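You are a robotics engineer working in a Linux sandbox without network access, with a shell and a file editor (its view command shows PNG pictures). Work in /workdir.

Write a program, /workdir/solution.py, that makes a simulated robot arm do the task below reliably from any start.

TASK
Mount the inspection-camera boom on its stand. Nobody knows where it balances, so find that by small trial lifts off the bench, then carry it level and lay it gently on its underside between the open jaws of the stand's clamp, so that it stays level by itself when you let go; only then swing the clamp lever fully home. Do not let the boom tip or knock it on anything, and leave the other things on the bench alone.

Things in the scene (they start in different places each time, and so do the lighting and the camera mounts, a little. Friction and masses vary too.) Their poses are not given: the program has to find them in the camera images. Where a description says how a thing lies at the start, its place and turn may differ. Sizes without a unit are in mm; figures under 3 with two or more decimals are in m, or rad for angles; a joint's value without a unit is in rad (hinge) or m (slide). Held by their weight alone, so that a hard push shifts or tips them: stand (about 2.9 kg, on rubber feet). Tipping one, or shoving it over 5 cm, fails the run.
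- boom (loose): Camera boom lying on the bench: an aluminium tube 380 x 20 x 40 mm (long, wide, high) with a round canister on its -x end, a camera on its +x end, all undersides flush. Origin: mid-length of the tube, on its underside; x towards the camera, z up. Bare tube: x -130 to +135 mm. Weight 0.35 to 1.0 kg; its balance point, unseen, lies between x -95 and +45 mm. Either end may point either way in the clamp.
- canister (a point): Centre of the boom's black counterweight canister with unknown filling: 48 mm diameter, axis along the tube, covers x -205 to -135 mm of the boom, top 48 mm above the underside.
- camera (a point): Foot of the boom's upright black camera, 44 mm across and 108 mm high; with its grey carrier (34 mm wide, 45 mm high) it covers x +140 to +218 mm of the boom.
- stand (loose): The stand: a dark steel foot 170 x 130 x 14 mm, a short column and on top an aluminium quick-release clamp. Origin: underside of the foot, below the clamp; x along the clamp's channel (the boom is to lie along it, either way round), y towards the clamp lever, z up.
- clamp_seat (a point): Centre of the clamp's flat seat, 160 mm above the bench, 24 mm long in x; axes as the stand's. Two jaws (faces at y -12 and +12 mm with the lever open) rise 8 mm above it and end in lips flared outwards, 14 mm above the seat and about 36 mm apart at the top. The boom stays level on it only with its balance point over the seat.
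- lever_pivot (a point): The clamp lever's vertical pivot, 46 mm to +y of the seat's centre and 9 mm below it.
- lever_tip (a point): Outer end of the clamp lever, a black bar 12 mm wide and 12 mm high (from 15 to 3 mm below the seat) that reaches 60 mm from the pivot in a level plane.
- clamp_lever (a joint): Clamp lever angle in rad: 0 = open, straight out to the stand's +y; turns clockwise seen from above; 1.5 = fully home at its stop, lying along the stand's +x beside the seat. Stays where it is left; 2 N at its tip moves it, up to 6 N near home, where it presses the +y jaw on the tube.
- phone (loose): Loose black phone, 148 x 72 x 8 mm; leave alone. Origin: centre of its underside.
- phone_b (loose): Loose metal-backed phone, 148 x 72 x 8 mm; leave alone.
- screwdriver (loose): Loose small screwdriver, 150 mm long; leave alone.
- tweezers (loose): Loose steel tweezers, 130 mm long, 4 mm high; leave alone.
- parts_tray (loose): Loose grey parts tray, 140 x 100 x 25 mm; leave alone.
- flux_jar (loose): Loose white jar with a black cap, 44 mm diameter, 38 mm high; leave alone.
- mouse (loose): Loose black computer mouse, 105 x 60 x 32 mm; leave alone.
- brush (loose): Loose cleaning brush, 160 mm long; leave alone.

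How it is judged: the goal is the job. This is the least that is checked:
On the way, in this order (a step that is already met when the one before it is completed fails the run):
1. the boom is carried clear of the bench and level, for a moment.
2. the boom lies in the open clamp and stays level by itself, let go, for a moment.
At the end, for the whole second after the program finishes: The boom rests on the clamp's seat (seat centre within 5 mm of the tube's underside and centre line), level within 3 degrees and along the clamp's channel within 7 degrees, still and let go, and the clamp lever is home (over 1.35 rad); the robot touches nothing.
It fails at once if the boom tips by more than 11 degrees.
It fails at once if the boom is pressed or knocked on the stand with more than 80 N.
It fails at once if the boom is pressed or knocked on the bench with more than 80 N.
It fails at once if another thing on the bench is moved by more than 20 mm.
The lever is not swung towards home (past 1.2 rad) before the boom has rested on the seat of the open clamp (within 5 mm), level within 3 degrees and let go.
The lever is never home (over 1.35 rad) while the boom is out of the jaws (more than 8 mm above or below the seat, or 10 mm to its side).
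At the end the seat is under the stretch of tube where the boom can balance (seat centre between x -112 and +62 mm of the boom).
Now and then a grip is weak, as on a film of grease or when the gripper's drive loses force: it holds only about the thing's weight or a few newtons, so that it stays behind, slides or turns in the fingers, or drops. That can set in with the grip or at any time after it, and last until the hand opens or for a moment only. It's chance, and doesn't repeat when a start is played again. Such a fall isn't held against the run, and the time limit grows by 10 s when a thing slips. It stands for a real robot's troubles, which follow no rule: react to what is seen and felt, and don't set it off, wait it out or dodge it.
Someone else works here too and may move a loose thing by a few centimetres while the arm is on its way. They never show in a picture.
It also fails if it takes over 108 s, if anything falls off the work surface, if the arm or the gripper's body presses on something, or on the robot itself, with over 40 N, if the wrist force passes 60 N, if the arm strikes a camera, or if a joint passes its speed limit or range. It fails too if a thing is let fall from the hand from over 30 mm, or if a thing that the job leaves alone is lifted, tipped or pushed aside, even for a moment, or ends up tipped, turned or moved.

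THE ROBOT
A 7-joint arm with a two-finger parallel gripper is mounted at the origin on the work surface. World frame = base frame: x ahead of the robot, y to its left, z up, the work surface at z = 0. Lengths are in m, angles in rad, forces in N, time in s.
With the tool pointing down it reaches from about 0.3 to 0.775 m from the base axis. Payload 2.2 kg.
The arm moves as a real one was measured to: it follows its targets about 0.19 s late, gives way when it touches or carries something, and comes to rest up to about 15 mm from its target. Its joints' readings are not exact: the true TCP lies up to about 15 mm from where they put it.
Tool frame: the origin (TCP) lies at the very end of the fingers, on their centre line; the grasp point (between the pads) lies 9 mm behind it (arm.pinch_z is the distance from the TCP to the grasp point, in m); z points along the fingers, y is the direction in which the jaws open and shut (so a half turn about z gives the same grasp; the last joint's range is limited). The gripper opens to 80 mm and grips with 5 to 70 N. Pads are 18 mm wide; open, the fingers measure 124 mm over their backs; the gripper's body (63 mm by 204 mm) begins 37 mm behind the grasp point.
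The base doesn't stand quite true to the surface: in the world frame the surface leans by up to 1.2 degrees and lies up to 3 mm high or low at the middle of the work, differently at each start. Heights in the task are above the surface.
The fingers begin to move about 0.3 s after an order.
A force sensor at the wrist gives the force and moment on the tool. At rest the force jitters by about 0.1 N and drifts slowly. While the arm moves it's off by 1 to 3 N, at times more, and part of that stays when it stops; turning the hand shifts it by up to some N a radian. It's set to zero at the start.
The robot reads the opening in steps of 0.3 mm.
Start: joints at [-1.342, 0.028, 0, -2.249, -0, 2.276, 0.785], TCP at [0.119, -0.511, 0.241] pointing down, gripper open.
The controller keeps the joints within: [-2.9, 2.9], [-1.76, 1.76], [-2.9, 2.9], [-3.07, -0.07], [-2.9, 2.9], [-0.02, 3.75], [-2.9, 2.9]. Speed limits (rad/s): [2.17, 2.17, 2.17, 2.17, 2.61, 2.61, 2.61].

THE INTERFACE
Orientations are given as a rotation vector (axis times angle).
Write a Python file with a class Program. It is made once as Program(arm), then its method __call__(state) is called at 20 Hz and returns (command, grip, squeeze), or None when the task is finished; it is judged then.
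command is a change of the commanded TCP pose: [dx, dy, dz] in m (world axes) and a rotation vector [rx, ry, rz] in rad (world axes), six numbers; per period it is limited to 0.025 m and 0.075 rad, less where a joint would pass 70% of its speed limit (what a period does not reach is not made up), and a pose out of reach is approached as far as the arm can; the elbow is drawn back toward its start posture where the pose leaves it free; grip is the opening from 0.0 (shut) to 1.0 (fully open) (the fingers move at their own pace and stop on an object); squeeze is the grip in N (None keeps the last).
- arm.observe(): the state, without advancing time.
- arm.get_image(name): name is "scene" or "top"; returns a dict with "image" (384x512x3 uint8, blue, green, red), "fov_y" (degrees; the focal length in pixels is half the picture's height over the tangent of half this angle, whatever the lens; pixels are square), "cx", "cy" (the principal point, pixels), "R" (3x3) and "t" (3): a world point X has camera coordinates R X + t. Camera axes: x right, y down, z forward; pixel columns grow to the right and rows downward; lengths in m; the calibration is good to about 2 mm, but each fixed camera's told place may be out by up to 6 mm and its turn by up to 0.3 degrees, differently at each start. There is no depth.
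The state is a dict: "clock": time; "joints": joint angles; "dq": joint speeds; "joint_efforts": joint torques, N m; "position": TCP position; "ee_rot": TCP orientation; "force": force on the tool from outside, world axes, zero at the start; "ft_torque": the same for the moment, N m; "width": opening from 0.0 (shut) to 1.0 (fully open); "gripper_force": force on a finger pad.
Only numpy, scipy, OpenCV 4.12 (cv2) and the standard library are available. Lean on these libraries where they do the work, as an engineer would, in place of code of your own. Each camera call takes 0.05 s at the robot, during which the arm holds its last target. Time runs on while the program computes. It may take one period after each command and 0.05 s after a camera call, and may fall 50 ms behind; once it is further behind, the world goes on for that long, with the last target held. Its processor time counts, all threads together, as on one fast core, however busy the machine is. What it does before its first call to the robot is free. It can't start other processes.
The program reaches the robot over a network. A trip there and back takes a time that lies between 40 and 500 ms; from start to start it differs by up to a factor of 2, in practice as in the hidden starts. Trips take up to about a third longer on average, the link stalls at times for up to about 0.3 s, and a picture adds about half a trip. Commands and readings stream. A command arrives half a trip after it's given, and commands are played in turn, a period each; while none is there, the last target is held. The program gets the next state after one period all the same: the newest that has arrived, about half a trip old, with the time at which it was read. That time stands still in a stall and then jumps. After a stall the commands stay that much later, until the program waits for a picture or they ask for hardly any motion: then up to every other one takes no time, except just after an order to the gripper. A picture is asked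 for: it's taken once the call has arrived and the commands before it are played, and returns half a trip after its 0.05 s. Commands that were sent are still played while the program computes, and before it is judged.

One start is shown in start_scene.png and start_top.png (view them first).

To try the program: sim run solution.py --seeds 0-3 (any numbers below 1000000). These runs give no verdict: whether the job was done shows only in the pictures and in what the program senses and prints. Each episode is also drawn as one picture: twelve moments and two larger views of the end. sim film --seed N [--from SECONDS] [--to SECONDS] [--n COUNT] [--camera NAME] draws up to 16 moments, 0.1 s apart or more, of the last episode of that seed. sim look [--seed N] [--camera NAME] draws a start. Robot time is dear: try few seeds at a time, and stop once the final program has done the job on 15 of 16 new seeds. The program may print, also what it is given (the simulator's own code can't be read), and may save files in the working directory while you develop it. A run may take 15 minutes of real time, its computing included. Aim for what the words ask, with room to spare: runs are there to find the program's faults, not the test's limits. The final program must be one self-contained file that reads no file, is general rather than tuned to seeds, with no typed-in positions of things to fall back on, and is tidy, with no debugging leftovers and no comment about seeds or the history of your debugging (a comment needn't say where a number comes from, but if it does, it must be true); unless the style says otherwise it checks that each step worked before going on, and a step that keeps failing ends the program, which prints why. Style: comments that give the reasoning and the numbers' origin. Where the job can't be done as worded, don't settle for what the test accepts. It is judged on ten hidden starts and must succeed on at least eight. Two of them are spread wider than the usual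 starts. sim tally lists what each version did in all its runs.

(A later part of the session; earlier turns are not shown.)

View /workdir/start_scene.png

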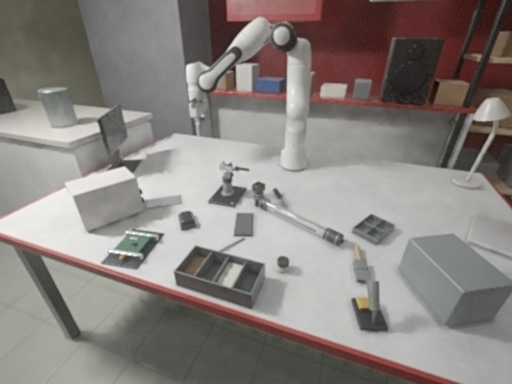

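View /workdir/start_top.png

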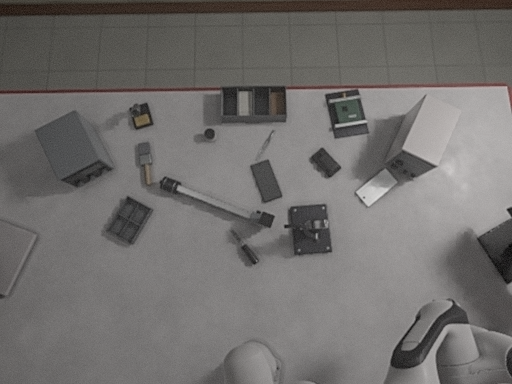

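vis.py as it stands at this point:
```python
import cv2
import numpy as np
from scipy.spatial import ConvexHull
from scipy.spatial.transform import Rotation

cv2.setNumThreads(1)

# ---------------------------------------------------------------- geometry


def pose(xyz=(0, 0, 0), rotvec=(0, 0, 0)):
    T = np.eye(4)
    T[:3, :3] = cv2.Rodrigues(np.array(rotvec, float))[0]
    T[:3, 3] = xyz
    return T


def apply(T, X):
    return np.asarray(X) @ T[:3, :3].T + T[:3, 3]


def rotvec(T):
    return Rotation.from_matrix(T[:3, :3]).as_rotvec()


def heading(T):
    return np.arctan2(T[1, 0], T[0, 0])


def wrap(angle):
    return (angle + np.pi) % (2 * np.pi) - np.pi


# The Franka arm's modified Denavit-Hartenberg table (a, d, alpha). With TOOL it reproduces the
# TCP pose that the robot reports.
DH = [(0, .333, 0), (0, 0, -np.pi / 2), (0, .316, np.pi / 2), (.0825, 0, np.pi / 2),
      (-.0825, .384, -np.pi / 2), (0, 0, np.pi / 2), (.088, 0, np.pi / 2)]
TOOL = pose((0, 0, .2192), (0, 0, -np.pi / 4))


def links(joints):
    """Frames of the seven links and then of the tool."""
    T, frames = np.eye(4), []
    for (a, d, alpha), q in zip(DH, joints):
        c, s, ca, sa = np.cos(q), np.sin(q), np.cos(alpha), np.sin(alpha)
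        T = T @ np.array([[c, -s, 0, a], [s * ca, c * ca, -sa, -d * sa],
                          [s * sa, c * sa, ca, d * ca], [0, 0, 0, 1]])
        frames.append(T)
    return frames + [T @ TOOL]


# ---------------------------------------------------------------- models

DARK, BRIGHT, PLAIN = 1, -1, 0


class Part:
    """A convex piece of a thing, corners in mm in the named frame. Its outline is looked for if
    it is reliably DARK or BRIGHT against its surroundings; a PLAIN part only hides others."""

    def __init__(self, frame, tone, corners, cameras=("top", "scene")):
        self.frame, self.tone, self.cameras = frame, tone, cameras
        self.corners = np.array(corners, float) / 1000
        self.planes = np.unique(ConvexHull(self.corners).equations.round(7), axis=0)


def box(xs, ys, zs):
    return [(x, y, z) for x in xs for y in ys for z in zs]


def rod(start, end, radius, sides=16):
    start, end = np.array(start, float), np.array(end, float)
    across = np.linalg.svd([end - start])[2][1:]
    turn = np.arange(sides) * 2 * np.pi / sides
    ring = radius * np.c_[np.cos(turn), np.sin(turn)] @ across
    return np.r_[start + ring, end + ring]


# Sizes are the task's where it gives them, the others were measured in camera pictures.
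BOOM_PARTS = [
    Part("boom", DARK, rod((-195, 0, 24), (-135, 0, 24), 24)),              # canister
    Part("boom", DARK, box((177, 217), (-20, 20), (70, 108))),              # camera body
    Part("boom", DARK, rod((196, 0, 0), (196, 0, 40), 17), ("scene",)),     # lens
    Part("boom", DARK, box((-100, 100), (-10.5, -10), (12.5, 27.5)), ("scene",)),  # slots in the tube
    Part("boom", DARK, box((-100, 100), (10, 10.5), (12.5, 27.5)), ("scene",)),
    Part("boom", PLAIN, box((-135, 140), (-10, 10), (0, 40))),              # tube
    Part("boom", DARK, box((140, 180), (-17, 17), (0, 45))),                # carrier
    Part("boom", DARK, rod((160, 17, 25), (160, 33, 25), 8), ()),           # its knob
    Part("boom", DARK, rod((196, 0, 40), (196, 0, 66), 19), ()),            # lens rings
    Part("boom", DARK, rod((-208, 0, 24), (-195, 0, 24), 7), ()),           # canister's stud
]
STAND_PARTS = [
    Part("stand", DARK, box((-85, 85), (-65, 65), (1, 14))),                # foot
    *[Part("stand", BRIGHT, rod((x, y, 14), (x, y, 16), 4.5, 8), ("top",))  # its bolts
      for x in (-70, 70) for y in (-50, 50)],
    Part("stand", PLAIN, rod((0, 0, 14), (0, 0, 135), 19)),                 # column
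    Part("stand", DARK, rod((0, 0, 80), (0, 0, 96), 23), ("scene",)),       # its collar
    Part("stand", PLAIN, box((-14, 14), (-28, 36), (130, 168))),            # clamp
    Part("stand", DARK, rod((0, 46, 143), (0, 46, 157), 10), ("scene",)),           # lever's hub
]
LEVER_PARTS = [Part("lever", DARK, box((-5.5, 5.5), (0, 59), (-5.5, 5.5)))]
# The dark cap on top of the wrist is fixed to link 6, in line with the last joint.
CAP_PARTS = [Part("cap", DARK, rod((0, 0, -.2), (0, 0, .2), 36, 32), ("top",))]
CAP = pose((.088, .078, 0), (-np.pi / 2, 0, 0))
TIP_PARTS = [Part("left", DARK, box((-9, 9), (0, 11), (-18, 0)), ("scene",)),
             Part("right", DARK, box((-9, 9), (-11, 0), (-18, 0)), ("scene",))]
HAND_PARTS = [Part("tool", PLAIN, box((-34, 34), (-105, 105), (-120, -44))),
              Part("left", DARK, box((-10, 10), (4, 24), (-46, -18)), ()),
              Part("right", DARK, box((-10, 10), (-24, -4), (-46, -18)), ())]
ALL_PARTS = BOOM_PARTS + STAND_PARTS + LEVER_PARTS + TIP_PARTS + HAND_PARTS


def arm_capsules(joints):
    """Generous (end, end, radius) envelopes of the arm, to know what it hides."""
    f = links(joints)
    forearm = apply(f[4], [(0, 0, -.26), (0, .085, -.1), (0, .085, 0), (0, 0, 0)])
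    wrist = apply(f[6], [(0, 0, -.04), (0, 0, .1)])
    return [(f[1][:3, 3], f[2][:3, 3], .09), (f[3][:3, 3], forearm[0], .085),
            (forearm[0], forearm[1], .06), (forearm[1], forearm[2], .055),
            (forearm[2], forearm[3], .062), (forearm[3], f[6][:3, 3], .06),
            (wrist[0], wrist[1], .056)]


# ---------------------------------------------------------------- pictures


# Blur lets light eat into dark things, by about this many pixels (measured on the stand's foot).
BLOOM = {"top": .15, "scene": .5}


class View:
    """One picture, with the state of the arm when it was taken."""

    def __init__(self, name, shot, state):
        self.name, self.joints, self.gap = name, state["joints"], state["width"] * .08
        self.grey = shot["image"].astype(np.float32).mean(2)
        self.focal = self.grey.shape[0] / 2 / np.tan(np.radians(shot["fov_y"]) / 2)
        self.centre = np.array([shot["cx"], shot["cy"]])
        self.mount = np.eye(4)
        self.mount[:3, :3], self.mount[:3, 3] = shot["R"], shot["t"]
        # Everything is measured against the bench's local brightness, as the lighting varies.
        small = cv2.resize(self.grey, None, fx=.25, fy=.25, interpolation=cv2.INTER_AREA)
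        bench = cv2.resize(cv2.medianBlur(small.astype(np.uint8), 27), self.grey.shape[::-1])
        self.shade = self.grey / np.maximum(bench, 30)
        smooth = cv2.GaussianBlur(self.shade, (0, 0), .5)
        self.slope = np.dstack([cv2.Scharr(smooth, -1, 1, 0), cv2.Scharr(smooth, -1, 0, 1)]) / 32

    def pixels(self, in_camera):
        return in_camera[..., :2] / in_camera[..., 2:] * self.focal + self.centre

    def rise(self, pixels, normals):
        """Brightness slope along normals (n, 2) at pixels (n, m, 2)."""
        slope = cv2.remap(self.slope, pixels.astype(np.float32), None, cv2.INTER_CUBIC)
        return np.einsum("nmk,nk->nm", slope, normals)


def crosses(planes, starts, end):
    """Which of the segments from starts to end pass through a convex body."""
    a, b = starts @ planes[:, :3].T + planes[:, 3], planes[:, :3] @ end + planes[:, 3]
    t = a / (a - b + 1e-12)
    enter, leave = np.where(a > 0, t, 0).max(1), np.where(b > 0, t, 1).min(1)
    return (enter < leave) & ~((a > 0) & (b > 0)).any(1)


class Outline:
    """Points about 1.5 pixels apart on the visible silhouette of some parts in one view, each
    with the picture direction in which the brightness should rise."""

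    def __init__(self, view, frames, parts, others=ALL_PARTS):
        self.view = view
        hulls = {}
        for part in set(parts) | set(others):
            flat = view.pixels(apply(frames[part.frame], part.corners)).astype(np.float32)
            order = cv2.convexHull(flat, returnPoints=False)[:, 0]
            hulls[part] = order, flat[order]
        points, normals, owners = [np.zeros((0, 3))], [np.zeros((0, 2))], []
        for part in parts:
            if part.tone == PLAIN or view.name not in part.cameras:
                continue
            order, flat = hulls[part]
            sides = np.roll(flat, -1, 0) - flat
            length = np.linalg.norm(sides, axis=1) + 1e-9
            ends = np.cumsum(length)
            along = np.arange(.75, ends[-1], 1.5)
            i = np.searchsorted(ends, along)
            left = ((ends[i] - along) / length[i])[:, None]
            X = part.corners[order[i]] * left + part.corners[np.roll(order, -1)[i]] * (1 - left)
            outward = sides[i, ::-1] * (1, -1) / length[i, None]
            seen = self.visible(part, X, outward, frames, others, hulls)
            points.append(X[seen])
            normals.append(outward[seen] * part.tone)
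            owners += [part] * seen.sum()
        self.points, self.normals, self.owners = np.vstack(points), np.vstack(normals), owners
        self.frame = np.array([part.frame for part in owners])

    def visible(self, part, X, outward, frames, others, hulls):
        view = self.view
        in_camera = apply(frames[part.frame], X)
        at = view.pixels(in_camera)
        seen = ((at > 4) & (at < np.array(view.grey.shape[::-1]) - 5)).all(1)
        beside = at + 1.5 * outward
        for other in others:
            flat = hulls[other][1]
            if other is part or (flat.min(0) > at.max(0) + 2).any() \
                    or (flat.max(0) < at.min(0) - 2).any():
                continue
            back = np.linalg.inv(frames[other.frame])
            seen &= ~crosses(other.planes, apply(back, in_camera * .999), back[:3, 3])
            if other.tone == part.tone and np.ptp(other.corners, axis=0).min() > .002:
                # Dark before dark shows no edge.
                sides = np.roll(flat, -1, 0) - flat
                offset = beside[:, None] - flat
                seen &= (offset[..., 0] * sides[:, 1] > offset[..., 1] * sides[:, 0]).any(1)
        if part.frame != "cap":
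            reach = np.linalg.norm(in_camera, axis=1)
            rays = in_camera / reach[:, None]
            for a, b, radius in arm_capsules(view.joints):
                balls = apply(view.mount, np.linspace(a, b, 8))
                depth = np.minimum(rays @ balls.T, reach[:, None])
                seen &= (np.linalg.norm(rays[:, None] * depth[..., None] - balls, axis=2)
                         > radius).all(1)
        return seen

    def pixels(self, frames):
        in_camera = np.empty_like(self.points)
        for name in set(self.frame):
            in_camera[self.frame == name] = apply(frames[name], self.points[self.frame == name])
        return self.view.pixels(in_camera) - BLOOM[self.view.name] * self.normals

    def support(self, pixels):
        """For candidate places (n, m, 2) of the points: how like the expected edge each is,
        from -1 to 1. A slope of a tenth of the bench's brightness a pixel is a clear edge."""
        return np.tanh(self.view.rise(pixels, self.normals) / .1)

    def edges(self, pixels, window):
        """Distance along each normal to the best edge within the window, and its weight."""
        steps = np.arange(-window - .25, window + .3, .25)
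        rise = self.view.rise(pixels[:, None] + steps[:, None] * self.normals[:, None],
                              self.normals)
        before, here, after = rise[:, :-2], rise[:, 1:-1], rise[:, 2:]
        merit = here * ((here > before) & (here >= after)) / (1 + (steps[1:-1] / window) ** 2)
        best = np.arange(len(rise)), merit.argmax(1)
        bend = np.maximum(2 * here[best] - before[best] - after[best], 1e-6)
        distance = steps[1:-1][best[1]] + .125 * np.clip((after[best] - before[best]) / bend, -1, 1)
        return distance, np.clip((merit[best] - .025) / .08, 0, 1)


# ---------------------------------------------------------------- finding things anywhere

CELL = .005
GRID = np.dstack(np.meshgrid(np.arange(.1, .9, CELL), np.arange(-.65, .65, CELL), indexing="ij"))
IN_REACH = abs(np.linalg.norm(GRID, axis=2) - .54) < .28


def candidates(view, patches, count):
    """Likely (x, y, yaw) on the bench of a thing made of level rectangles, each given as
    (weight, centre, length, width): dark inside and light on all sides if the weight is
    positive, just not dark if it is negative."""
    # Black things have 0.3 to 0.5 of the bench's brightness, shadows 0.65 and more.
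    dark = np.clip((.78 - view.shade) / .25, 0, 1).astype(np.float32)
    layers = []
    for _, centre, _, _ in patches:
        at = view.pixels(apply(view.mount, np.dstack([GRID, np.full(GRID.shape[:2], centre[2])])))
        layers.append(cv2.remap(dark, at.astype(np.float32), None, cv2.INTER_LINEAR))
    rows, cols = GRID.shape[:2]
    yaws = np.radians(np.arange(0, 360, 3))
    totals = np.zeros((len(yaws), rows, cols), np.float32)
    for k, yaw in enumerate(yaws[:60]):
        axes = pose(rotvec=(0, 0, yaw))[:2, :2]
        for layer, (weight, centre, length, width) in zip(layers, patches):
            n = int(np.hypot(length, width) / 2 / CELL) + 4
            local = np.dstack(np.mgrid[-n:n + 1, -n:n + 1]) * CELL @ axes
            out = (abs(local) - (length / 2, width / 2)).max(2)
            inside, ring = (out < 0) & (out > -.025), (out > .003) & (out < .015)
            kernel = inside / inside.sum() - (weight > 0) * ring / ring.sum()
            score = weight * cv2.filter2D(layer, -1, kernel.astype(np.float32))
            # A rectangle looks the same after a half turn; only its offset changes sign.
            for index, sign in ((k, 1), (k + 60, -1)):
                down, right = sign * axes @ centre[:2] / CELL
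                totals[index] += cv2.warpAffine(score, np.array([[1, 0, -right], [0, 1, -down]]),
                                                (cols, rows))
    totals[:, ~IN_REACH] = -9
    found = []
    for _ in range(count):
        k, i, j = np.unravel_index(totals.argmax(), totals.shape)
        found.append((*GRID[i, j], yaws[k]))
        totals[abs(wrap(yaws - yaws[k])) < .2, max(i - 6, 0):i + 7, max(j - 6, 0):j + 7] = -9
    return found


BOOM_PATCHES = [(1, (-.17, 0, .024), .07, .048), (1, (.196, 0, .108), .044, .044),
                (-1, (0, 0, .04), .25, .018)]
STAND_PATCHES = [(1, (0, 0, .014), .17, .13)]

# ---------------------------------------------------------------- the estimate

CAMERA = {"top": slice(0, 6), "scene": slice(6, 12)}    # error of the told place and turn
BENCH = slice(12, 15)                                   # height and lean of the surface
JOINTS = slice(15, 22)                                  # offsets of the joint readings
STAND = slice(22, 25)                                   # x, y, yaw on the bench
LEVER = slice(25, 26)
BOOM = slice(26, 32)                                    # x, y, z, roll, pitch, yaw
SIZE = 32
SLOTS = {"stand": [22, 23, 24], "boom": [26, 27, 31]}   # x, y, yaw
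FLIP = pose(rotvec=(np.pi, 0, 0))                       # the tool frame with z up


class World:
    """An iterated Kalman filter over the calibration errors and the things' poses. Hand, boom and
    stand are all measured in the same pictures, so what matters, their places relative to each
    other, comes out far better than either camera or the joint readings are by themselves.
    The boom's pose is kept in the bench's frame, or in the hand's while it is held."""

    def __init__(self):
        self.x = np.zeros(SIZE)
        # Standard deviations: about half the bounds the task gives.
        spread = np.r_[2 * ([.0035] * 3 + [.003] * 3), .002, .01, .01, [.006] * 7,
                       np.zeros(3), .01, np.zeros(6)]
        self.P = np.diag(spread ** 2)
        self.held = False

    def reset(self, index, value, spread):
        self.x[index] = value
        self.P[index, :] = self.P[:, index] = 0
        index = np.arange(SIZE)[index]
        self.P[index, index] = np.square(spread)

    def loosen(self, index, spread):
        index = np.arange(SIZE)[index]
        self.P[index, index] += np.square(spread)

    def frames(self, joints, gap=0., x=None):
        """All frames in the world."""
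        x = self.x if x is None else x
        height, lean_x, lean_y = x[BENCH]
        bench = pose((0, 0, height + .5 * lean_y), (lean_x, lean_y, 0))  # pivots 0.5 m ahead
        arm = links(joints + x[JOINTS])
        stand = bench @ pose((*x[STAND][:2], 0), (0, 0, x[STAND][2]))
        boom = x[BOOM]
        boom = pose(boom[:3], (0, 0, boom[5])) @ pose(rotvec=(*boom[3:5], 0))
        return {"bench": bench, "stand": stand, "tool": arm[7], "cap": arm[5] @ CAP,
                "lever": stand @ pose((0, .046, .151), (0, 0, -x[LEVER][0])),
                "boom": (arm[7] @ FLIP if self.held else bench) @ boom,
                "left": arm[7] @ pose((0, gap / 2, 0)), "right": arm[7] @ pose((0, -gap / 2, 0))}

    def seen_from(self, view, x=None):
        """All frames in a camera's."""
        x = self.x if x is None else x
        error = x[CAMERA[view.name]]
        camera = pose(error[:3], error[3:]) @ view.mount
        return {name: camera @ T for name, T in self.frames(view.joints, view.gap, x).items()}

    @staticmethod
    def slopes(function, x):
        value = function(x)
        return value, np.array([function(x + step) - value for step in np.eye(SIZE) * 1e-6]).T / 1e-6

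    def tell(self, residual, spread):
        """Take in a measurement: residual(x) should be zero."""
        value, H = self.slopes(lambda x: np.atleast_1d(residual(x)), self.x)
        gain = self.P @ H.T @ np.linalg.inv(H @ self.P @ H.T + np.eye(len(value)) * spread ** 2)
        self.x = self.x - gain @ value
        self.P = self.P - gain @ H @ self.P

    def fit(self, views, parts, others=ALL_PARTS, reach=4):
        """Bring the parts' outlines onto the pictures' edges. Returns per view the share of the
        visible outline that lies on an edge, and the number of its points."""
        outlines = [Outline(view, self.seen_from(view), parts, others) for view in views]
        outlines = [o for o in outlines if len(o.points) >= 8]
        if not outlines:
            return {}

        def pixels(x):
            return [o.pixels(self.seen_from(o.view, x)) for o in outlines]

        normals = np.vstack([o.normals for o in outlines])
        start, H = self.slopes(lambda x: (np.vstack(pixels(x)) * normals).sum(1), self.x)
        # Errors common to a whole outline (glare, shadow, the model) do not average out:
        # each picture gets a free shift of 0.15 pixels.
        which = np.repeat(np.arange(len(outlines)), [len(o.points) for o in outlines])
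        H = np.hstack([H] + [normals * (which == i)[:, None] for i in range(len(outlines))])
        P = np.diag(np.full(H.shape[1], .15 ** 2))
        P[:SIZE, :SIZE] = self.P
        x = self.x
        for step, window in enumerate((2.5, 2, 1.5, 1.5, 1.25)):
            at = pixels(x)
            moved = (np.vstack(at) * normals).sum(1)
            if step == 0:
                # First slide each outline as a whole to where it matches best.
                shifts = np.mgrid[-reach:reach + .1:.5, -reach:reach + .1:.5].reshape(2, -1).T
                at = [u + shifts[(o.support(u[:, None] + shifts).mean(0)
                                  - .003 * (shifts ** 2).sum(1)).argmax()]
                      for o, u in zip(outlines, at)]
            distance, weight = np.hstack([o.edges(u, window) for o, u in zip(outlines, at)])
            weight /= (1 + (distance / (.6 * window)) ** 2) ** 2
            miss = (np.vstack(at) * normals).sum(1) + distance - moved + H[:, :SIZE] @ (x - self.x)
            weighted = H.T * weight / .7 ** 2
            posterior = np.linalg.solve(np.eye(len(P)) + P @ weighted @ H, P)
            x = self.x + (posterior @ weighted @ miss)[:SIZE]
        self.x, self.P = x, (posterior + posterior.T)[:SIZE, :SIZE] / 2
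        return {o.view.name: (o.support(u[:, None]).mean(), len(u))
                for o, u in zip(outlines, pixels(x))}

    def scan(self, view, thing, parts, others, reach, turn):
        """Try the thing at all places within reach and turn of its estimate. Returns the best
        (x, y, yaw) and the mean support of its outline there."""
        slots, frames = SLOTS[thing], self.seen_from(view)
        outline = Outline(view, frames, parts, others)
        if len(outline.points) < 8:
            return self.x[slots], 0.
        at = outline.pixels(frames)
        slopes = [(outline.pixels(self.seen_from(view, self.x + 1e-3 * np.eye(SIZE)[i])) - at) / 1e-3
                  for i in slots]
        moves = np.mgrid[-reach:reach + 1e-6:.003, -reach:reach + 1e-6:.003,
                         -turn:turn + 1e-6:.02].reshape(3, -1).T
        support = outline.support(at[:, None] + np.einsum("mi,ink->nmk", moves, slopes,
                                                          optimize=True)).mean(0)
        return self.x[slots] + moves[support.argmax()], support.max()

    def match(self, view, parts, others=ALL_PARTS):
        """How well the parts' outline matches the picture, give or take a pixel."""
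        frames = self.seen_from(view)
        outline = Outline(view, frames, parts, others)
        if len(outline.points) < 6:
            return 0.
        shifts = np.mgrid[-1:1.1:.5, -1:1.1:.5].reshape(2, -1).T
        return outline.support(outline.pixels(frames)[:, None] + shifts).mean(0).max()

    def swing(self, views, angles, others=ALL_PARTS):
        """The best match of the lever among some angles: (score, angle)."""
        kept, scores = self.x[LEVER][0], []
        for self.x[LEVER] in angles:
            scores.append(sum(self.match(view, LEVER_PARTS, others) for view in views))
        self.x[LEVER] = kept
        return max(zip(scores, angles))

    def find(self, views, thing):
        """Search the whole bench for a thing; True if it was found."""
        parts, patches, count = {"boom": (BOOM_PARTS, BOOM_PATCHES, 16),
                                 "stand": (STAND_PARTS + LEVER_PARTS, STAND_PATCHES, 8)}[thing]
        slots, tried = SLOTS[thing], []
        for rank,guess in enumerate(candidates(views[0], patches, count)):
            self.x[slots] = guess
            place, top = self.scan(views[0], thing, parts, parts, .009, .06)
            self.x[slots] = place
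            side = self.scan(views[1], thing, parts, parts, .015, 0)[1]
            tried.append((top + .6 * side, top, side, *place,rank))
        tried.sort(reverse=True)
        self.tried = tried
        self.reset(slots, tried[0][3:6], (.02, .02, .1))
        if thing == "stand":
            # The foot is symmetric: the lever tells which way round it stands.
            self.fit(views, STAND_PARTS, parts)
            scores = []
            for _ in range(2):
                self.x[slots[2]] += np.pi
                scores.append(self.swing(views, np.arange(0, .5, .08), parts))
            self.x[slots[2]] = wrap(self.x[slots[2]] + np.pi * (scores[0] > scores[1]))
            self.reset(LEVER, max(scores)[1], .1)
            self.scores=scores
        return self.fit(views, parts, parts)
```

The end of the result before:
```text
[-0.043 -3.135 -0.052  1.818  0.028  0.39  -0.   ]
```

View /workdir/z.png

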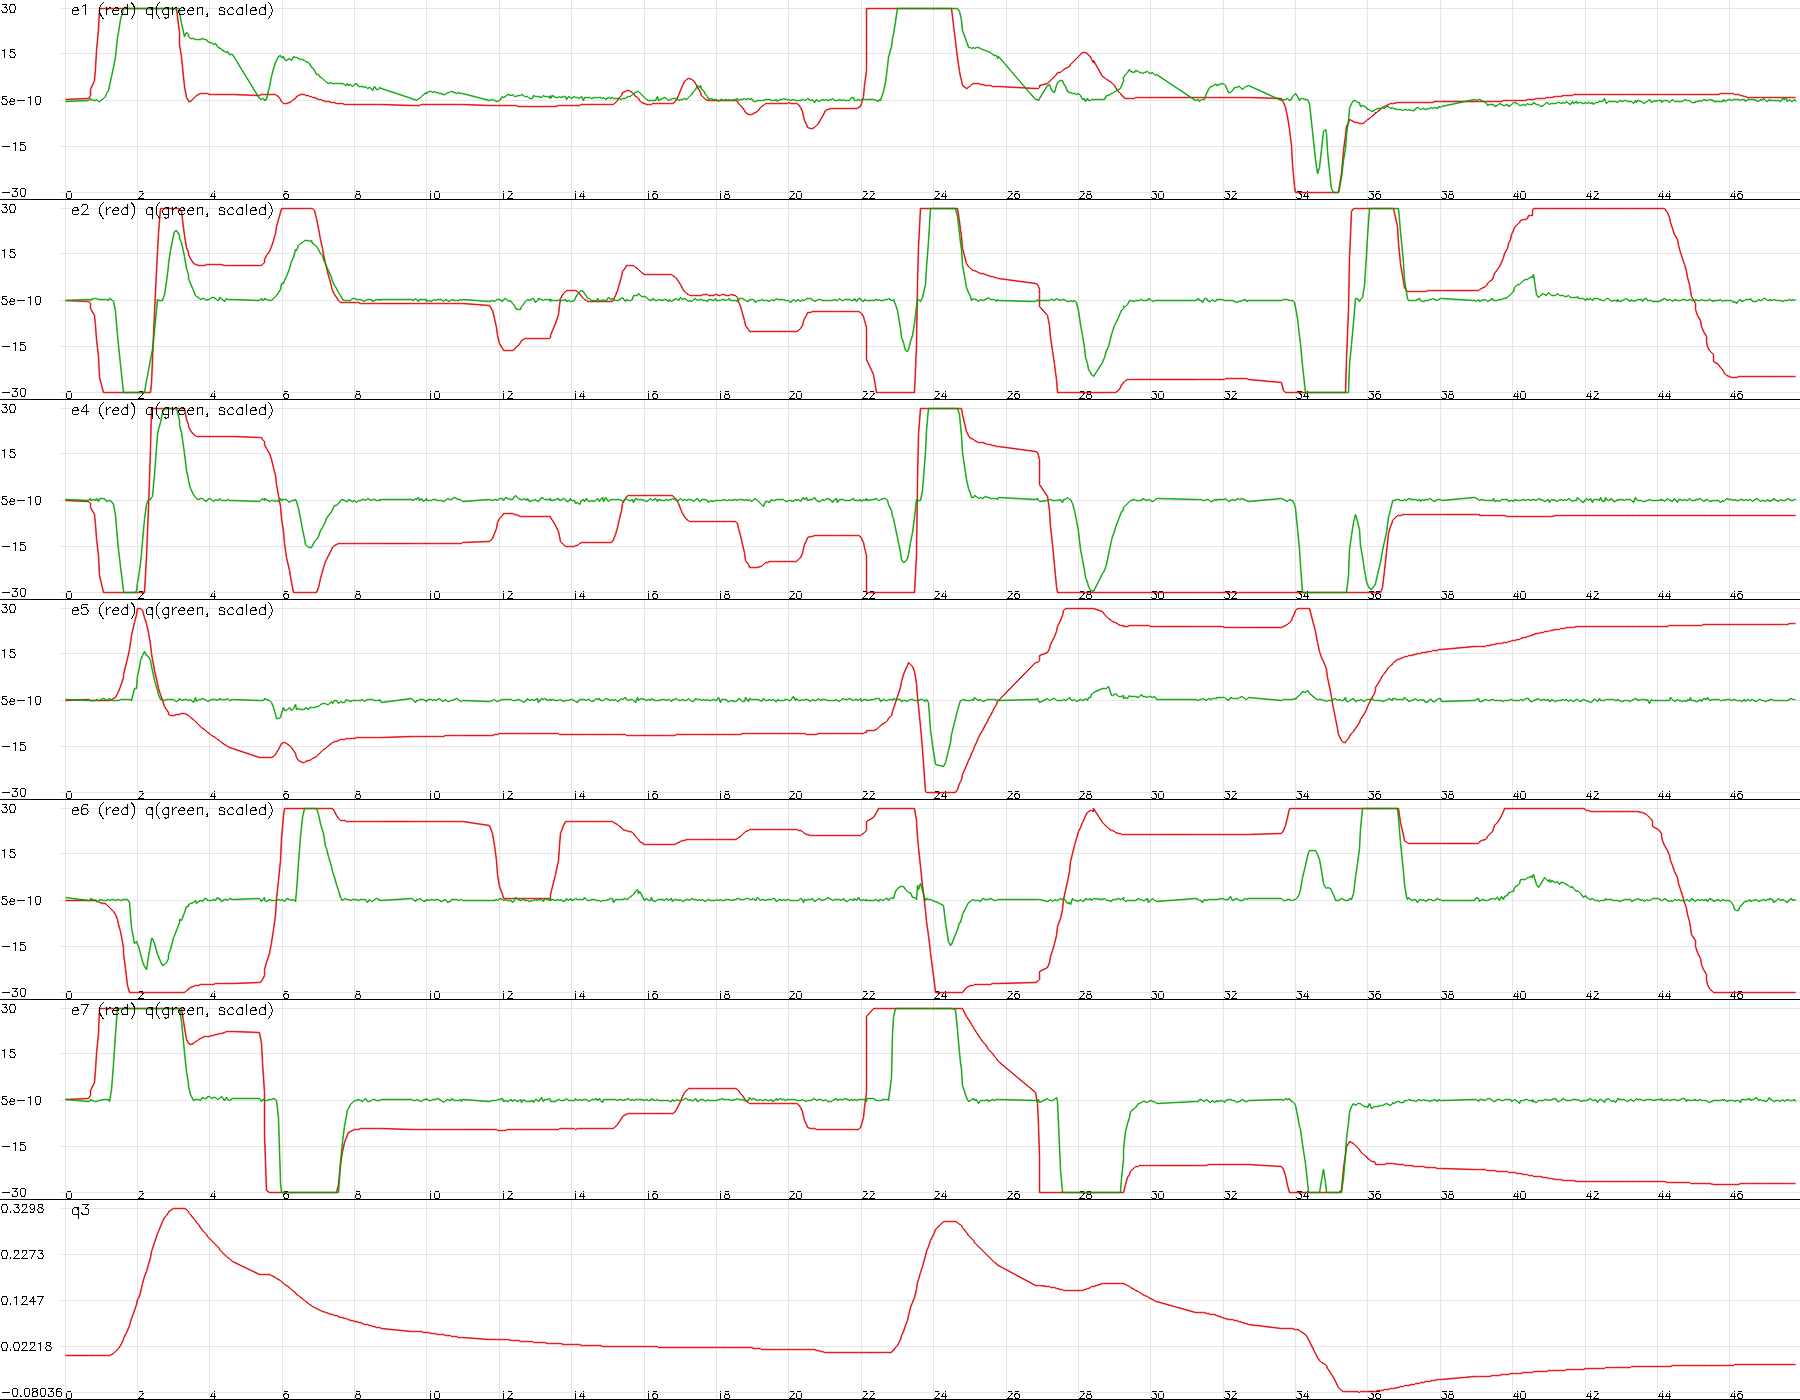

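```bash
cd /workdir; python3 - <<'E'
s=open('vis.py').read()
s=s.replace('rod((0, 0, -.2), (0, 0, .2), 36, 32)','rod((0, 0, -.2), (0, 0, .2), 34.2, 32)').replace('CAP = pose((.088, .078, 0), (-np.pi / 2, 0, 0))','CAP = pose((.088, .078, 0), (-np.pi / 2, 0, 0)) @ pose((.001, 0, -.005), (0, .21, 0))')
a=s.index('    def fit(self'); 
s=s[:a]+'''    def hand_over(self, held, joints):
        """Express the boom's pose in the hand's frame (held) or in the bench's."""
        def rebased(x):
            frames = self.frames(joints, x=x)
            T = np.linalg.inv(frames["tool"] @ FLIP if held else frames["bench"]) @ frames["boom"]
            tilt = rotvec(pose(rotvec=(0, 0, -heading(T))) @ T)[:2]
            return np.r_[x[:BOOM.start], T[:3, 3], tilt, np.arctan2(-T[1, 0], -T[0, 0]) + np.pi
                         if T[0, 0] < 0 else heading(T)]

        self.x, J = self.slopes(rebased, self.x)
        self.P, self.held = J @ self.P @ J.T, held
        if held:
            # The pads centre the tube and square it up.
            self.reset([27, 29, 31], (0, 0, np.pi * round(self.x[31] / np.pi)), (3e-4, .003, .002))
        else:
            self.reset([28, 29, 30], 0, 0)
            self.loosen(SLOTS["boom"], (.001, .001, .01))

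'''+s[a:]
a=s.index('    def scan(self'); b=s.index('    def match(self')
s=s[:a]+'''    def scan(self, views, slots, spans, parts, others=ALL_PARTS):
        """Try a thing at all places within spans of its estimate, for three of its coordinates:
        two lengths and an angle. Returns the mean support at the best place, and that place."""
        outlines = [Outline(view, self.seen_from(view), parts, others) for view in views]
        outlines = [o for o in outlines if len(o.points)]
        count = sum(len(o.points) for o in outlines)
        best = 0., self.x[slots]
        if count < 15:
            return best
        steps = [np.arange(-(span // step), span // step + 1) * step
                 for span, step in zip(spans, (.003, .003, .02))]
        moves = np.dstack(np.meshgrid(*steps[:2])).reshape(-1, 2)
        for turn in steps[2]:
            x, support = self.x + turn * np.eye(SIZE)[slots[2]], 0
            for o in outlines:
                at, *nudged = [o.pixels(self.seen_from(o.view, x + nudge))
                               for nudge in (0, *1e-3 * np.eye(SIZE)[slots[:2]])]
                shifts = moves @ np.stack(nudged - at, 1) / 1e-3
                support += o.support(at[:, None] + shifts).sum(0) / count
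            if support.max() > best[0]:
                best = support.max(), x[slots] + np.r_[moves[support.argmax()], 0]
        return best

    def track(self, views, slots, spans, parts, others=ALL_PARTS):
        """Fit a known thing, first searching within spans in case it has been moved. Returns the
        support of its outline, and whether it had been moved."""
        here = self.scan(views, slots, (.004, .004, .021), parts, others)[0]
        moved = False
        if here < .7:
            there, place = self.scan(views, slots, spans, parts, others)
            moved = there > max(here + .08, .35)
            if moved:
                self.reset(slots, place, (.006, .006, .03))
            elif here < .3:
                return here, False
        return self.fit(views, parts, others, reach=2), moved

'''+s[b:]
a=s.index('    def find(self')
s=s[:a]+'''    def find(self, views, thing):
        """Search the whole bench for a thing. Returns the support of its outline."""
        parts, others, patches, count = {
            "boom": (BOOM_PARTS, BOOM_PARTS + HAND_PARTS, BOOM_PATCHES, 16),
            "stand": (STAND_PARTS, STAND_PARTS + LEVER_PARTS, STAND_PATCHES, 8)}[thing]
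        slots, tried = SLOTS[thing], []
        for self.x[slots] in candidates(views[0], patches, count):
            top, self.x[slots] = self.scan(views[:1], slots, (.01, .01, .061), parts, others)
            # The two cameras may disagree by a centimetre or so until the first fit.
            side = self.scan(views[1:], slots, (.016, .016, 0), parts, others)[0]
            tried.append((top + .6 * side, *self.x[slots]))
        self.reset(slots, max(tried)[1:], (.02, .02, .1))
        support = self.fit(views, parts, others)
        if thing == "stand":
            # The foot is symmetric: the lever, open but for a little, tells the way round.
            scores = []
            for _ in range(2):
                self.x[slots[2]] += np.pi
                scores.append(self.swing(views, np.arange(0, .5, .08), others))
            self.x[slots[2]] = wrap(self.x[slots[2]] + np.pi * (scores[0] > scores[1]))
            self.reset(LEVER, max(scores)[1], .1)
            self.fit(views, others, others, reach=1)
        return support
'''
s=s.replace('''        """Bring the parts' outlines onto the pictures' edges. Returns per view the share of the
        visible outline that lies on an edge, and the number of its points."""''','''        """Bring the parts' outlines onto the pictures' edges. Returns their mean support there;
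        a fit with less than the least support is not taken in."""''').replace('others=ALL_PARTS, reach=4):','others=ALL_PARTS, reach=4, least=.3):').replace("            return {}\n","            return 0.\n")
a=s.index('        self.x, self.P = x, (posterior'); b=s.index('    def scan(self')
s=s[:a]+'''        support = np.vstack([o.support(u[:, None]) for o, u in zip(outlines, pixels(x))]).mean()
        if support >= least:
            self.x, self.P = x, (posterior + posterior.T)[:SIZE, :SIZE] / 2
        return support

'''+s[b:]
s=s.replace("cv2.INTER_CUBIC)\n        return np.einsum(\"nmk,nk->nm\", slope, normals)","\n                          cv2.INTER_CUBIC if pixels.shape[1] < 100 else cv2.INTER_LINEAR)\n        return (slope @ normals[:, :, None].astype(np.float32))[..., 0]").replace("None, \n","None,\n")
open('vis.py','w').write(s)
E
cat > ctl.py <<'E'


# ---------------------------------------------------------------- moving

PERIOD = .05
LAG = 10            # periods from a command to its reading: 0.19 s for the arm plus a network trip
UP = np.array([0, 0, 1.])
ALL, NONE = np.ones(6), np.zeros(6)


class Trouble(Exception):
    """A step did not work; it may be worth another try."""


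def difference(a, b):
    """The move, in world axes, that takes pose b to pose a."""
    return np.r_[a[:3, 3] - b[:3, 3], cv2.Rodrigues(a[:3, :3] @ b[:3, :3].T)[0][:, 0]]


def moved(T, move):
    result = pose(rotvec=move[3:]) @ T
    result[:3, 3] = T[:3, 3] + move[:3]
    return result


def raised(T, height):
    return moved(T, np.r_[height * UP, 0, 0, 0])


def last_joint(position, yaw):
    """About where the last joint is with the tool pointing down at this heading."""
    return np.pi / 4 + np.arctan2(position[1], position[0]) - yaw


class Hand:
    """Moves the tool in the World's frame. The arm is soft (under 1 N/mm) and its joints stick,
    so a slow integrator trims the commands until the readings agree with the aim. All motions are
    generators that yield one command a period."""

    def __init__(self, world, state):
        self.world, self.state = world, state
        self.opening, self.squeeze = 1., 20.
        self.recent = deque([state], 8)
        self.trail = deque([self.tool], 2 * LAG)
        self.trim = np.zeros(6)
        self.watch = None

    @property
    def aim(self):
        return self.trail[-1]

    @property
    def tool(self):
        return links(self.state["joints"] + self.world.x[JOINTS])[7]

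    @property
    def gap(self):
        return self.state["width"] * .08

    def frames(self):
        return self.world.frames(self.state["joints"])

    def wrench(self, count=8):
        return np.mean([np.r_[s["force"], s["ft_torque"]] for s in list(self.recent)[-count:]], 0)

    def read(self, state):
        self.fresh = state["clock"] > self.state["clock"]
        self.state = state
        if self.fresh:
            self.recent.append(state)

    def rename(self, move):
        """Shift the aim without moving the arm: its place is only described anew."""
        self.trail = deque([moved(T, move) for T in self.trail], 2 * LAG)

    def step(self, move=NONE, hold=ALL):
        """One period: advance the aim, and trim the world axes named in hold."""
        trim = np.zeros(6)
        recent = difference(self.aim, self.trail[0])
        # Only when slow is the lagged aim a fair guess at what the arm should be reading now.
        if self.fresh and np.linalg.norm(recent[:3]) < .03 and np.linalg.norm(recent[3:]) < .08:
            error = difference(self.trail[-min(LAG, len(self.trail))], self.tool)
            # The second term hurries through the joints' dead band when the error is small.
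            rate = error + np.clip(1.5 * error, *np.outer((-1, 1), [.002] * 3 + [.008] * 3))
            limit = np.array([.035] * 3 + [.08] * 3)
            trim = np.clip(self.trim + rate * hold * PERIOD, -limit, limit) - self.trim
            self.trim += trim
        self.trail.append(moved(self.aim, move))
        yield move + trim
        if self.watch:
            self.watch()

    def wait(self, seconds, hold=NONE):
        for _ in range(round(seconds / PERIOD)):
            yield from self.step(hold=hold)

    def travel(self, goal, speed=.35, turn=None, hold=ALL):
        """A straight, smooth move. turn gives the change of heading if the way round matters."""
        start = self.aim
        if turn is None:
            turn = wrap(heading(goal) - heading(start))
        tilt = difference(goal, moved(start, np.r_[0, 0, 0, turn * UP]))
        length, angle = np.linalg.norm(tilt[:3]), abs(turn) + np.linalg.norm(tilt[3:])
        # A half cosine peaks at 1.57 times its mean speed: 1.1 rad/s is well inside the
        # 1.5 rad/s that a command may ask. The roots bound the acceleration of short moves.
        seconds = max(1.57 * length / speed, 1.57 * angle / 1.1, np.sqrt(length * 2.5 / speed),
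                      np.sqrt(2 * angle), .2)
        for part in (1 - np.cos(np.linspace(0, np.pi, int(seconds / PERIOD) + 2)[1:])) / 2:
            aim = moved(moved(start, np.r_[0, 0, 0, part * turn * UP]), part * tilt)
            yield from self.step(difference(aim, self.aim), hold)

    def still(self):
        now, before = (links(self.recent[i]["joints"])[7] for i in (-1, -4))
        change = difference(now, before)
        return self.fresh and np.linalg.norm(change[:3]) < .0008 \
            and np.linalg.norm(change[3:]) < .005

    def rest(self):
        """Wait for the last commands to be played and the arm to stop."""
        yield from self.wait(LAG * PERIOD)
        for _ in range(20):
            if self.still():
                break
            yield from self.step(hold=NONE)

    def settle(self, within=.0015, turned=.012, hold=ALL, seconds=3.):
        yield from self.wait(LAG * PERIOD, hold)
        for _ in range(round(seconds / PERIOD)):
            error = difference(self.aim, self.tool) * hold
            if (abs(error) < [within] * 3 + [turned] * 3).all() and self.still():
                return
            yield from self.step(hold=hold)

    def creep(self, velocity, distance, done, hold):
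        """Move steadily until done(); False if the distance ran out first."""
        move = np.r_[velocity * PERIOD, 0, 0, 0]
        for _ in range(int(distance / np.linalg.norm(move))):
            if done():
                return True
            # No blind motion while the link stalls.
            yield from self.step(move * self.fresh, hold)
        return False

    def accept_height(self):
        """After a contact move, take the height the arm has come to as the aim."""
        error = difference(self.tool, self.aim)[2]
        self.rename(np.r_[error * UP, 0, 0, 0])

    def fingers(self, gap, squeeze=20.):
        self.opening, self.squeeze = gap / .08, squeeze

    def await_fingers(self, done, hold=NONE):
        for _ in range(60):
            if done():
                return
            yield from self.step(hold=hold)
        raise Trouble("the fingers did not get there: opening %.0f mm" % (1000 * self.gap))


# ---------------------------------------------------------------- the job

SEAT = .160
GRIP_HEIGHT = .021      # fingertips above the boom's underside: 7 mm clear of the clamp's lips
STRADDLE = .046         # opening around the 20 mm tube; narrow, to keep off the things beside it
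SQUEEZE = 65.
SENSOR = .2             # the moment is taken about a point this far up the tool
LEVEL = np.array([1, 1, 0, 1, 1, 1.])


class Program:
    def __init__(self, arm):
        self.arm, self.world, self.hand = arm, World(), None
        self.balance = -.025        # boom x of the balance point; at first the middle of its range
        self.job = self.run()

    def __call__(self, state):
        self.hand = self.hand or Hand(self.world, state)
        self.hand.read(state)
        try:
            return next(self.job), self.hand.opening, self.hand.squeeze
        except StopIteration:
            return None
        except Trouble as trouble:
            self.say("giving up: %s" % trouble)
            return None

    def say(self, text):
        print("%5.1f s  %s" % (self.hand.state["clock"], text))

    def run(self):
        self.survey()
        yield from self.approach()
        yield from self.find_balance()
        yield from self.carry()
        yield from self.seat()
        yield from self.let_go()
        yield from self.close_lever()

    # ---- looking

    def look(self):
        views = []
        for name in ("top", "scene"):
            shot = self.arm.get_image(name)
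            self.hand.read(self.arm.observe())
            views.append(View(name, shot, self.hand.state))
        return views

    @contextmanager
    def calibrating(self):
        """While the estimate of the tool's place changes, the aim follows it."""
        before = self.hand.tool
        yield
        self.hand.rename(difference(self.hand.tool, before))

    def see_hand(self, views):
        # The offsets are not quite constant from pose to pose.
        self.world.loosen(JOINTS, .001)
        return self.world.fit(views, CAP_PARTS, [], reach=8, least=.6)

    def survey(self):
        views = self.look()
        for thing in ("stand", "boom"):
            support = self.world.find(views, thing)
            self.say("%s at %s, match %.2f" % (thing, self.world.x[SLOTS[thing]].round(3), support))
            if support < .4:
                raise Trouble("the %s is not to be seen" % thing)

    # ---- picking up

    def grasp_pose(self, x, height):
        return self.hand.frames()["boom"] @ pose((x, 0, height), (0, 0, self.half_turn)) @ FLIP

    def approach(self):
        hand, world = self.hand, self.world
        frames = hand.frames()
        spot = apply(frames["boom"], (self.balance, 0, 0))
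        channel = wrap(2 * heading(frames["stand"])) / 2

        def effort(half_turn):
            yaw = wrap(heading(frames["boom"]) + half_turn)
            return abs(yaw - channel) + 10 * max(abs(last_joint(spot, yaw)) - 2.5, 0)

        self.half_turn = min((0, np.pi), key=effort)
        # First stop: above the boom with the jaws side-on to the scene camera, to be measured.
        sight = self.eye - spot
        facing = np.arctan2(sight[1], sight[0])
        facing += np.clip(wrap(heading(self.grasp_pose(0, 0)) - facing), -.3, .3)
        hand.fingers(.03)
        above = pose(spot + .16 * UP, facing * UP) @ FLIP
        yield from hand.travel(raised(above, .08), .5)
        yield from hand.travel(above)
        yield from hand.rest()
        views = self.look()
        with self.calibrating():
            cap = self.see_hand(views)
            boom = world.track(views, SLOTS["boom"], (.07, .07, .3), BOOM_PARTS)
            tips = world.fit(views, TIP_PARTS, least=.5)
        self.say("cap %.2f tips %.2f boom %s" % (cap, tips, boom))
        hand.fingers(0)
        over = self.grasp_pose(self.balance, .055)
        yield from hand.travel(raised(over, .105))
        yield from hand.travel(over)
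        yield from hand.settle(.004, .03)
        zero = hand.wrench()
        touched = yield from hand.creep(-.02 * UP, .04,
                                        lambda: hand.wrench(2)[2] - zero[2] > 2, LEVEL)
        if not touched:
            raise Trouble("the tube is not under the fingers")
        joints = hand.state["joints"]

        def clearance(x):
            frames = world.frames(joints, x=x)
            return (np.linalg.inv(frames["boom"]) @ frames["tool"])[2, 3] - .04

        self.say("touch off by %.1f" % (1000 * clearance(world.x)))
        with self.calibrating():
            world.tell(clearance, .0007)
        yield from hand.travel(self.grasp_pose(self.balance, .055), hold=LEVEL)
        hand.fingers(STRADDLE)
        yield from hand.rest()
        views = self.look()
        with self.calibrating():
            cap = self.see_hand(views)
            boom = world.track(views, SLOTS["boom"], (.07, .07, .3), BOOM_PARTS)
        self.say("cap %.2f boom %s" % (cap, boom))
        yield from hand.await_fingers(lambda: hand.gap > STRADDLE - .003)

    def grip(self):
        hand = self.hand
        yield from hand.travel(self.grasp_pose(self.balance, GRIP_HEIGHT), .1)
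        yield from hand.settle()
        hand.fingers(0, SQUEEZE)
        # The fingers take 0.3 s to start: time to read the empty hand's wrench.
        yield from hand.wait(.4)
        self.zero, self.zero_tool = hand.wrench(), hand.tool
        yield from hand.await_fingers(lambda: hand.gap < .023)
        yield from hand.wait(.25)
        self.say("gap %.1f force %.1f err %s" % (hand.gap * 1000, hand.state["gripper_force"], (difference(hand.aim, hand.tool) * 1000).round(1)))
        if hand.gap < .017:
            raise Trouble("the fingers closed on nothing")
        self.world.hand_over(True, hand.state["joints"])

    def trial_lift(self):
        hand = self.hand
        hand.rename(difference(hand.tool, hand.aim))
        start = hand.tool[2, 3]
        yield from hand.creep(.022 * UP, .04, lambda: hand.tool[2, 3] > start + .005, NONE)
        yield from hand.wait(.4)
        hand.accept_height()
        goal = raised(hand.aim, start + .015 - hand.aim[2, 3])
        yield from hand.travel(goal)
        yield from hand.settle(.004, .012, seconds=1.5)
        yield from hand.wait(.4)
        load, frames = hand.wrench() - self.zero, hand.frames()
        weight = -load[2]
        centre = apply(frames["tool"], (0, 0, -SENSOR)) + np.cross(-UP, load[3:]) / weight
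        centre[2] = frames["boom"][2, 3] + .028
        local = apply(np.linalg.inv(frames["boom"]), centre)
        self.say("lift %.1f weight %.2f load %s com %s tilt %s" % (1000 * (hand.tool[2, 3] - start), weight, load.round(3), (local * 1000).round(1), np.degrees(hand.tool[:2, 2]).round(2)))
        return weight, local[0]

    def set_down(self):
        hand = self.hand
        yield from hand.creep(-.016 * UP, .06,
                              lambda: hand.wrench(2)[2] - self.zero[2] > -.5 * self.weight, NONE)
        yield from hand.wait(.3)
        hand.fingers(STRADDLE)
        yield from hand.wait(.3)
        self.world.hand_over(False, hand.state["joints"])
        yield from hand.await_fingers(lambda: hand.gap > STRADDLE - .006)

    def see_held(self, views):
        self.world.loosen([26, 28, 30], (.0005, .0005, .005))
        return self.world.track(views, [26, 28, 30], (.01, .016, .2), BOOM_PARTS)

    def find_balance(self):
        hand, world = self.hand, self.world
        for _ in range(5):
            yield from self.grip()
            self.weight, balance = yield from self.trial_lift()
            views = self.look()
            with self.calibrating():
                was = world.x[BOOM].copy()
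                cap = self.see_hand(views)
                boom = self.see_held(views)
                stand = world.track(views, SLOTS["stand"], (.07, .07, .3), STAND_PARTS + LEVER_PARTS)
            self.say("cap %.2f boom %s stand %s inhand %s -> %s" % (cap, boom, stand, (was * 1000).round(1), (world.x[BOOM] * 1000).round(1)))
            offset = balance - self.balance
            self.balance = np.clip(balance, -.1, .05)
            if abs(offset) < .005:
                return
            yield from self.set_down()
        raise Trouble("no balance found")

    # ---- mounting

    def mounted(self, height):
        """The tool pose that puts the balance point this high above the seat."""
        frames = self.hand.frames()
        boom = frames["stand"] @ pose((0, 0, SEAT + height), self.way_round * UP) \
            @ pose((-self.balance, 0, 0))
        return boom @ np.linalg.inv(frames["boom"]) @ frames["tool"]

    def carry(self):
        hand, world = self.hand, self.world
        frames = hand.frames()
        turn = wrap(2 * (heading(frames["stand"]) - heading(frames["boom"]))) / 2
        self.way_round = np.pi * round(wrap(heading(frames["boom"]) + turn - heading(frames["stand"])) / np.pi)
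        goal = self.mounted(.05)
        yield from hand.travel(raised(hand.aim, goal[2, 3] - hand.aim[2, 3]), .25)
        yield from hand.travel(goal, .3, turn)
        yield from hand.rest()
        for height in (.026, .026):
            views = self.look()
            with self.calibrating():
                cap = self.see_hand(views)
                boom = self.see_held(views)
                stand = world.track(views, SLOTS["stand"], (.07, .07, .3), STAND_PARTS + LEVER_PARTS)
            self.say("cap %.2f boom %s stand %s inhand %s off %s" % (cap, boom, stand, (world.x[BOOM] * 1000).round(1), (difference(self.mounted(height), hand.tool) * 1000).round(1)))
            yield from hand.travel(self.mounted(height), .1)
            yield from hand.settle()

    def on_seat(self):
        """Where the boom's underside below the balance point is, from the seat, in stand axes."""
        frames = self.hand.frames()
        return apply(np.linalg.inv(frames["stand"]) @ frames["boom"], (self.balance, 0, 0)) - SEAT * UP

    def seat(self):
        hand = self.hand
        hanging = hand.wrench()
        axes = hand.frames()["stand"][:3, :3]
        for _ in range(140):
            push = (hand.wrench(2) - hanging)[:3] @ axes
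            if push[2] > .7 * self.weight + 1:
                break
            touching = np.linalg.norm(push) > 1.2
            velocity = np.array([0, np.clip(.002 * push[1], -.006, .006) * touching, -.012])
            yield from hand.step(np.r_[axes @ velocity * PERIOD, 0, 0, 0] * hand.fresh,
                                 NONE if touching else LEVEL)
        yield from hand.wait(.8)
        load = hand.wrench(4) - hanging
        self.say("seated at %s push %s %s" % ((self.on_seat() * 1000).round(1), (load[:3] @ axes).round(2), (load[3:] @ axes).round(3)))
        if self.on_seat()[2] > .005:
            raise Trouble("the boom rests on the lips")

    def let_go(self):
        hand, world = self.hand, self.world
        hand.fingers(.05)
        yield from hand.wait(.3)
        world.hand_over(False, hand.state["joints"])
        world.reset([28, 29, 30], (SEAT, 0, 0), (.001, 0, .01))
        yield from hand.await_fingers(lambda: hand.gap > .045)
        yield from hand.travel(raised(hand.aim, .085), .25)

    def pusher(self, angle, height=0.):
        """The tool pose in which the shut fingers' leading corner touches the lever's back."""
        frames = self.hand.frames()
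        corner = apply(pose((0, .046, 0), -angle * UP), (-.006, .05, 0))
        return frames["stand"] @ pose(corner + (-.010, .009, .143 + height), (-.35, 0, 0)) \
            @ pose(rotvec=self.lever_yaw * UP) @ FLIP

    def close_lever(self):
        hand, world = self.hand, self.world
        hand.fingers(0, 40)
        stand = hand.frames()["stand"]
        now = last_joint(stand[:3, 3], 0) - hand.state["joints"][6]
        yaw = min((now + wrap(heading(stand) + side - now) for side in (np.pi / 2, -np.pi / 2)),
                  key=lambda yaw: abs(last_joint(stand[:3, 3], yaw)))
        self.lever_yaw = yaw - heading(stand)
        begin = world.x[LEVER][0] - .3
        yield from hand.travel(self.pusher(begin, .12))
        yield from hand.rest()
        views = self.look()
        with self.calibrating():
            cap = self.see_hand(views)
            boom = world.track(views, [26, 28, 30], (.01, .03, .2), BOOM_PARTS)
            stand = world.track(views, SLOTS["stand"], (.07, .07, .3), STAND_PARTS + LEVER_PARTS)
        self.say("cap %.2f boom %s stand %s boom %s on seat %s" % (cap, boom, stand, (world.x[BOOM] * 1000).round(1), (self.on_seat() * 1000).round(1)))
        yield from hand.travel(self.pusher(begin), .2)
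        yield from hand.settle(.003, .03)
        zero = hand.wrench()
        angle = begin
        axes = hand.frames()["stand"][:3, :3]
        while angle < 1.9:
            force = (hand.wrench(2) - zero)[:3] @ axes
            if np.linalg.norm(force) > 9:
                break
            angle += PERIOD * (.55 if angle < 1.3 else .2) * hand.fresh
            yield from hand.step(difference(self.pusher(angle), hand.aim), np.array([0, 0, 1, 0, 0, 0]))
        yield from hand.wait(.4)
        self.say("lever aim %.2f force %s" % (angle, force))
        yield from hand.travel(self.pusher(1.0), hold=NONE)
        yield from hand.travel(moved(hand.aim, np.r_[axes @ (-.05, .04, .1), 0, 0, 0]))
        yield from hand.rest()
        views = self.look()
        self.say("lever %s" % (world.swing(views, np.arange(0, 1.7, .05)),))
E
python3 - <<'E'
s=open('/workdir/ctl.py').read()
s=s.replace('''        views = self.look()
        for thing in ("stand", "boom"):''','''        views = self.look()
        self.eye = np.linalg.inv(views[1].mount)[:3, 3]
        for thing in ("stand", "boom"):''')
open('/workdir/ctl.py','w').write(s)
E
cat > devtail.py <<'E'

import pickle as _pk, time as _tm, os as _os, traceback as _tb
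_Base=Program
class Program(_Base):
    def __init__(s,arm):
        _Base.__init__(s,arm); s._log=[]; s._looks=[]; s._said=[]
        class A:
            def get_image(_,n):
                r=arm.get_image(n); s._shots.append(r); return r
            def observe(_): return arm.observe()
        s.arm=A()
    def look(s):
        s._shots=[]; v=_Base.look(s)
        s._looks.append(dict(shots=s._shots,st=s.hand.state,x=s.world.x.copy(),P=s.world.P.copy(),held=s.world.held,i=len(s._log))); return v
    def say(s,t):
        s._said.append((len(s._log),t)); _Base.say(s,t)
    def _save(s):
        _os.makedirs('logs',exist_ok=True)
        _pk.dump(dict(log=s._log,looks=s._looks,said=s._said),open(s._fn,'wb'))
    def __call__(s,st):
        if not s._log: s._fn='logs/r%d_%d.pkl'%(_tm.time()*10%1e7,np.random.default_rng().integers(1000)); print(s._fn)
        try: r=_Base.__call__(s,st)
        except Exception: print(_tb.format_exc()); r=None
        if r is not None: s._log.append(dict(st,cmd=r[0],grip=r[1],aim=s.hand.aim,x=s.world.x.copy(),held=s.world.held,trim=s.hand.trim.copy()))
        if r is None or len(s._log)%200==0: s._save()
        return r
E
cat > build.sh <<'E'
cat head.py vis.py ctl.py > solution.py; cat solution.py devtail.py > dev.py
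E
printf 'from collections import deque\nfrom contextlib import contextmanager\n\n' > head.py
sh build.sh; time sim run dev.py --seeds 0
```

```text
seed 0: ran (72.68 s, 2.01 s of it while the program computed)
  peaks (forces smoothed over 0.04 s; joint_speed as a share of its limit): {'wrist_N': 9.15, 'joint_speed': 0.53}
  printed:
    logs/r2137836_79.pkl
      0.6 s  stand at [0.471 0.322 0.136], match 0.94
      0.6 s  boom at [ 0.433 -0.154  1.583], match 0.70
      6.9 s  cap 0.99 tips 0.89 boom (np.float32(0.75593644), False)
     11.6 s  touch off by -0.9
     13.4 s  cap 0.99 boom (np.float32(0.7209259), False)
     17.5 s  gap 19.6 force 64.8 err [-1.2  1.6  1.8  2.5  3.2  5. ]
     21.4 s  lift 14.2 weight 7.26 load [ 1.860e-01 -6.100e-02 -7.265e+00  3.930e-01 -1.800e-02 -4.000e-03] com [-83.2   1.5  29.3] tilt [-0.4   0.76]
     22.1 s  cap 0.99 boom (np.float32(0.75233775), np.False_) stand (np.float32(0.95044434), False) inhand [ 26.7   0.  -19.2   0.   -2.5   0. ] -> [ 26.8  -0.1 -19.3   0.9 -11.8  -0.1]
     30.0 s  gap 19.6 force 65.0 err [ 0.8  1.7  1.  -3.9 -5.2 -4.2]
     34.4 s  lift 15.2 weight 7.13 load [-8.800e-02 -1.400e-01 -7.131e+00 -3.500e-02 -1.600e-02  3.000e-03] com [-82.8   0.8  28.9] tilt [-0.42  0.85]
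     35.2 s  cap 0.98 boom (np.float32(0.62382644), np.False_) stand (np.float32(0.95127475), False) inhand [ 84.8   0.  -20.3   0.    3.8   0. ] -> [ 84.3  -0.1 -20.3   1.2   3.8  -1.1]
     41.3 s  cap 0.94 boom (np.float32(0.61065197), np.False_) stand (np.float32(0.9235459), False) inhand [ 81.7  -0.1 -20.3  -0.2  11.5  -0.8] off [  7.8   4.8 -21.9  18.5 -49.4 -21.8]
     45.8 s  cap 1.00 boom (np.float32(0.5636232), np.False_) stand (np.float32(0.9218544), False) inhand [ 81.4  -0.1 -20.4  -0.8   9.3  -0.9] off [ 0.8  0.  -1.6 -2.9  5.4 -1.9]
     51.2 s  seated at [ 3.   1.3 -0.7] push [-1.72 -0.6   9.07] [-0.185  0.397 -0.005]
     57.2 s  cap 0.00 boom (np.float32(0.656511), np.False_) stand (np.float32(0.94623697), False) boom [556.6 332.8 159.9   0.   -7.1 132.9] on seat [ 3.3  1.6 -0.7]
     68.3 s  lever aim 1.91 force [0.22128044 2.83136708 3.61527597]
     71.1 s  lever (np.float32(1.9801037), np.float64(1.1))
seed 0 drawn, picture: /workdir/pics/film_22_0.png
1 run

real	0m52.969s
user	0m0.024s
sys	0m0.008s
```

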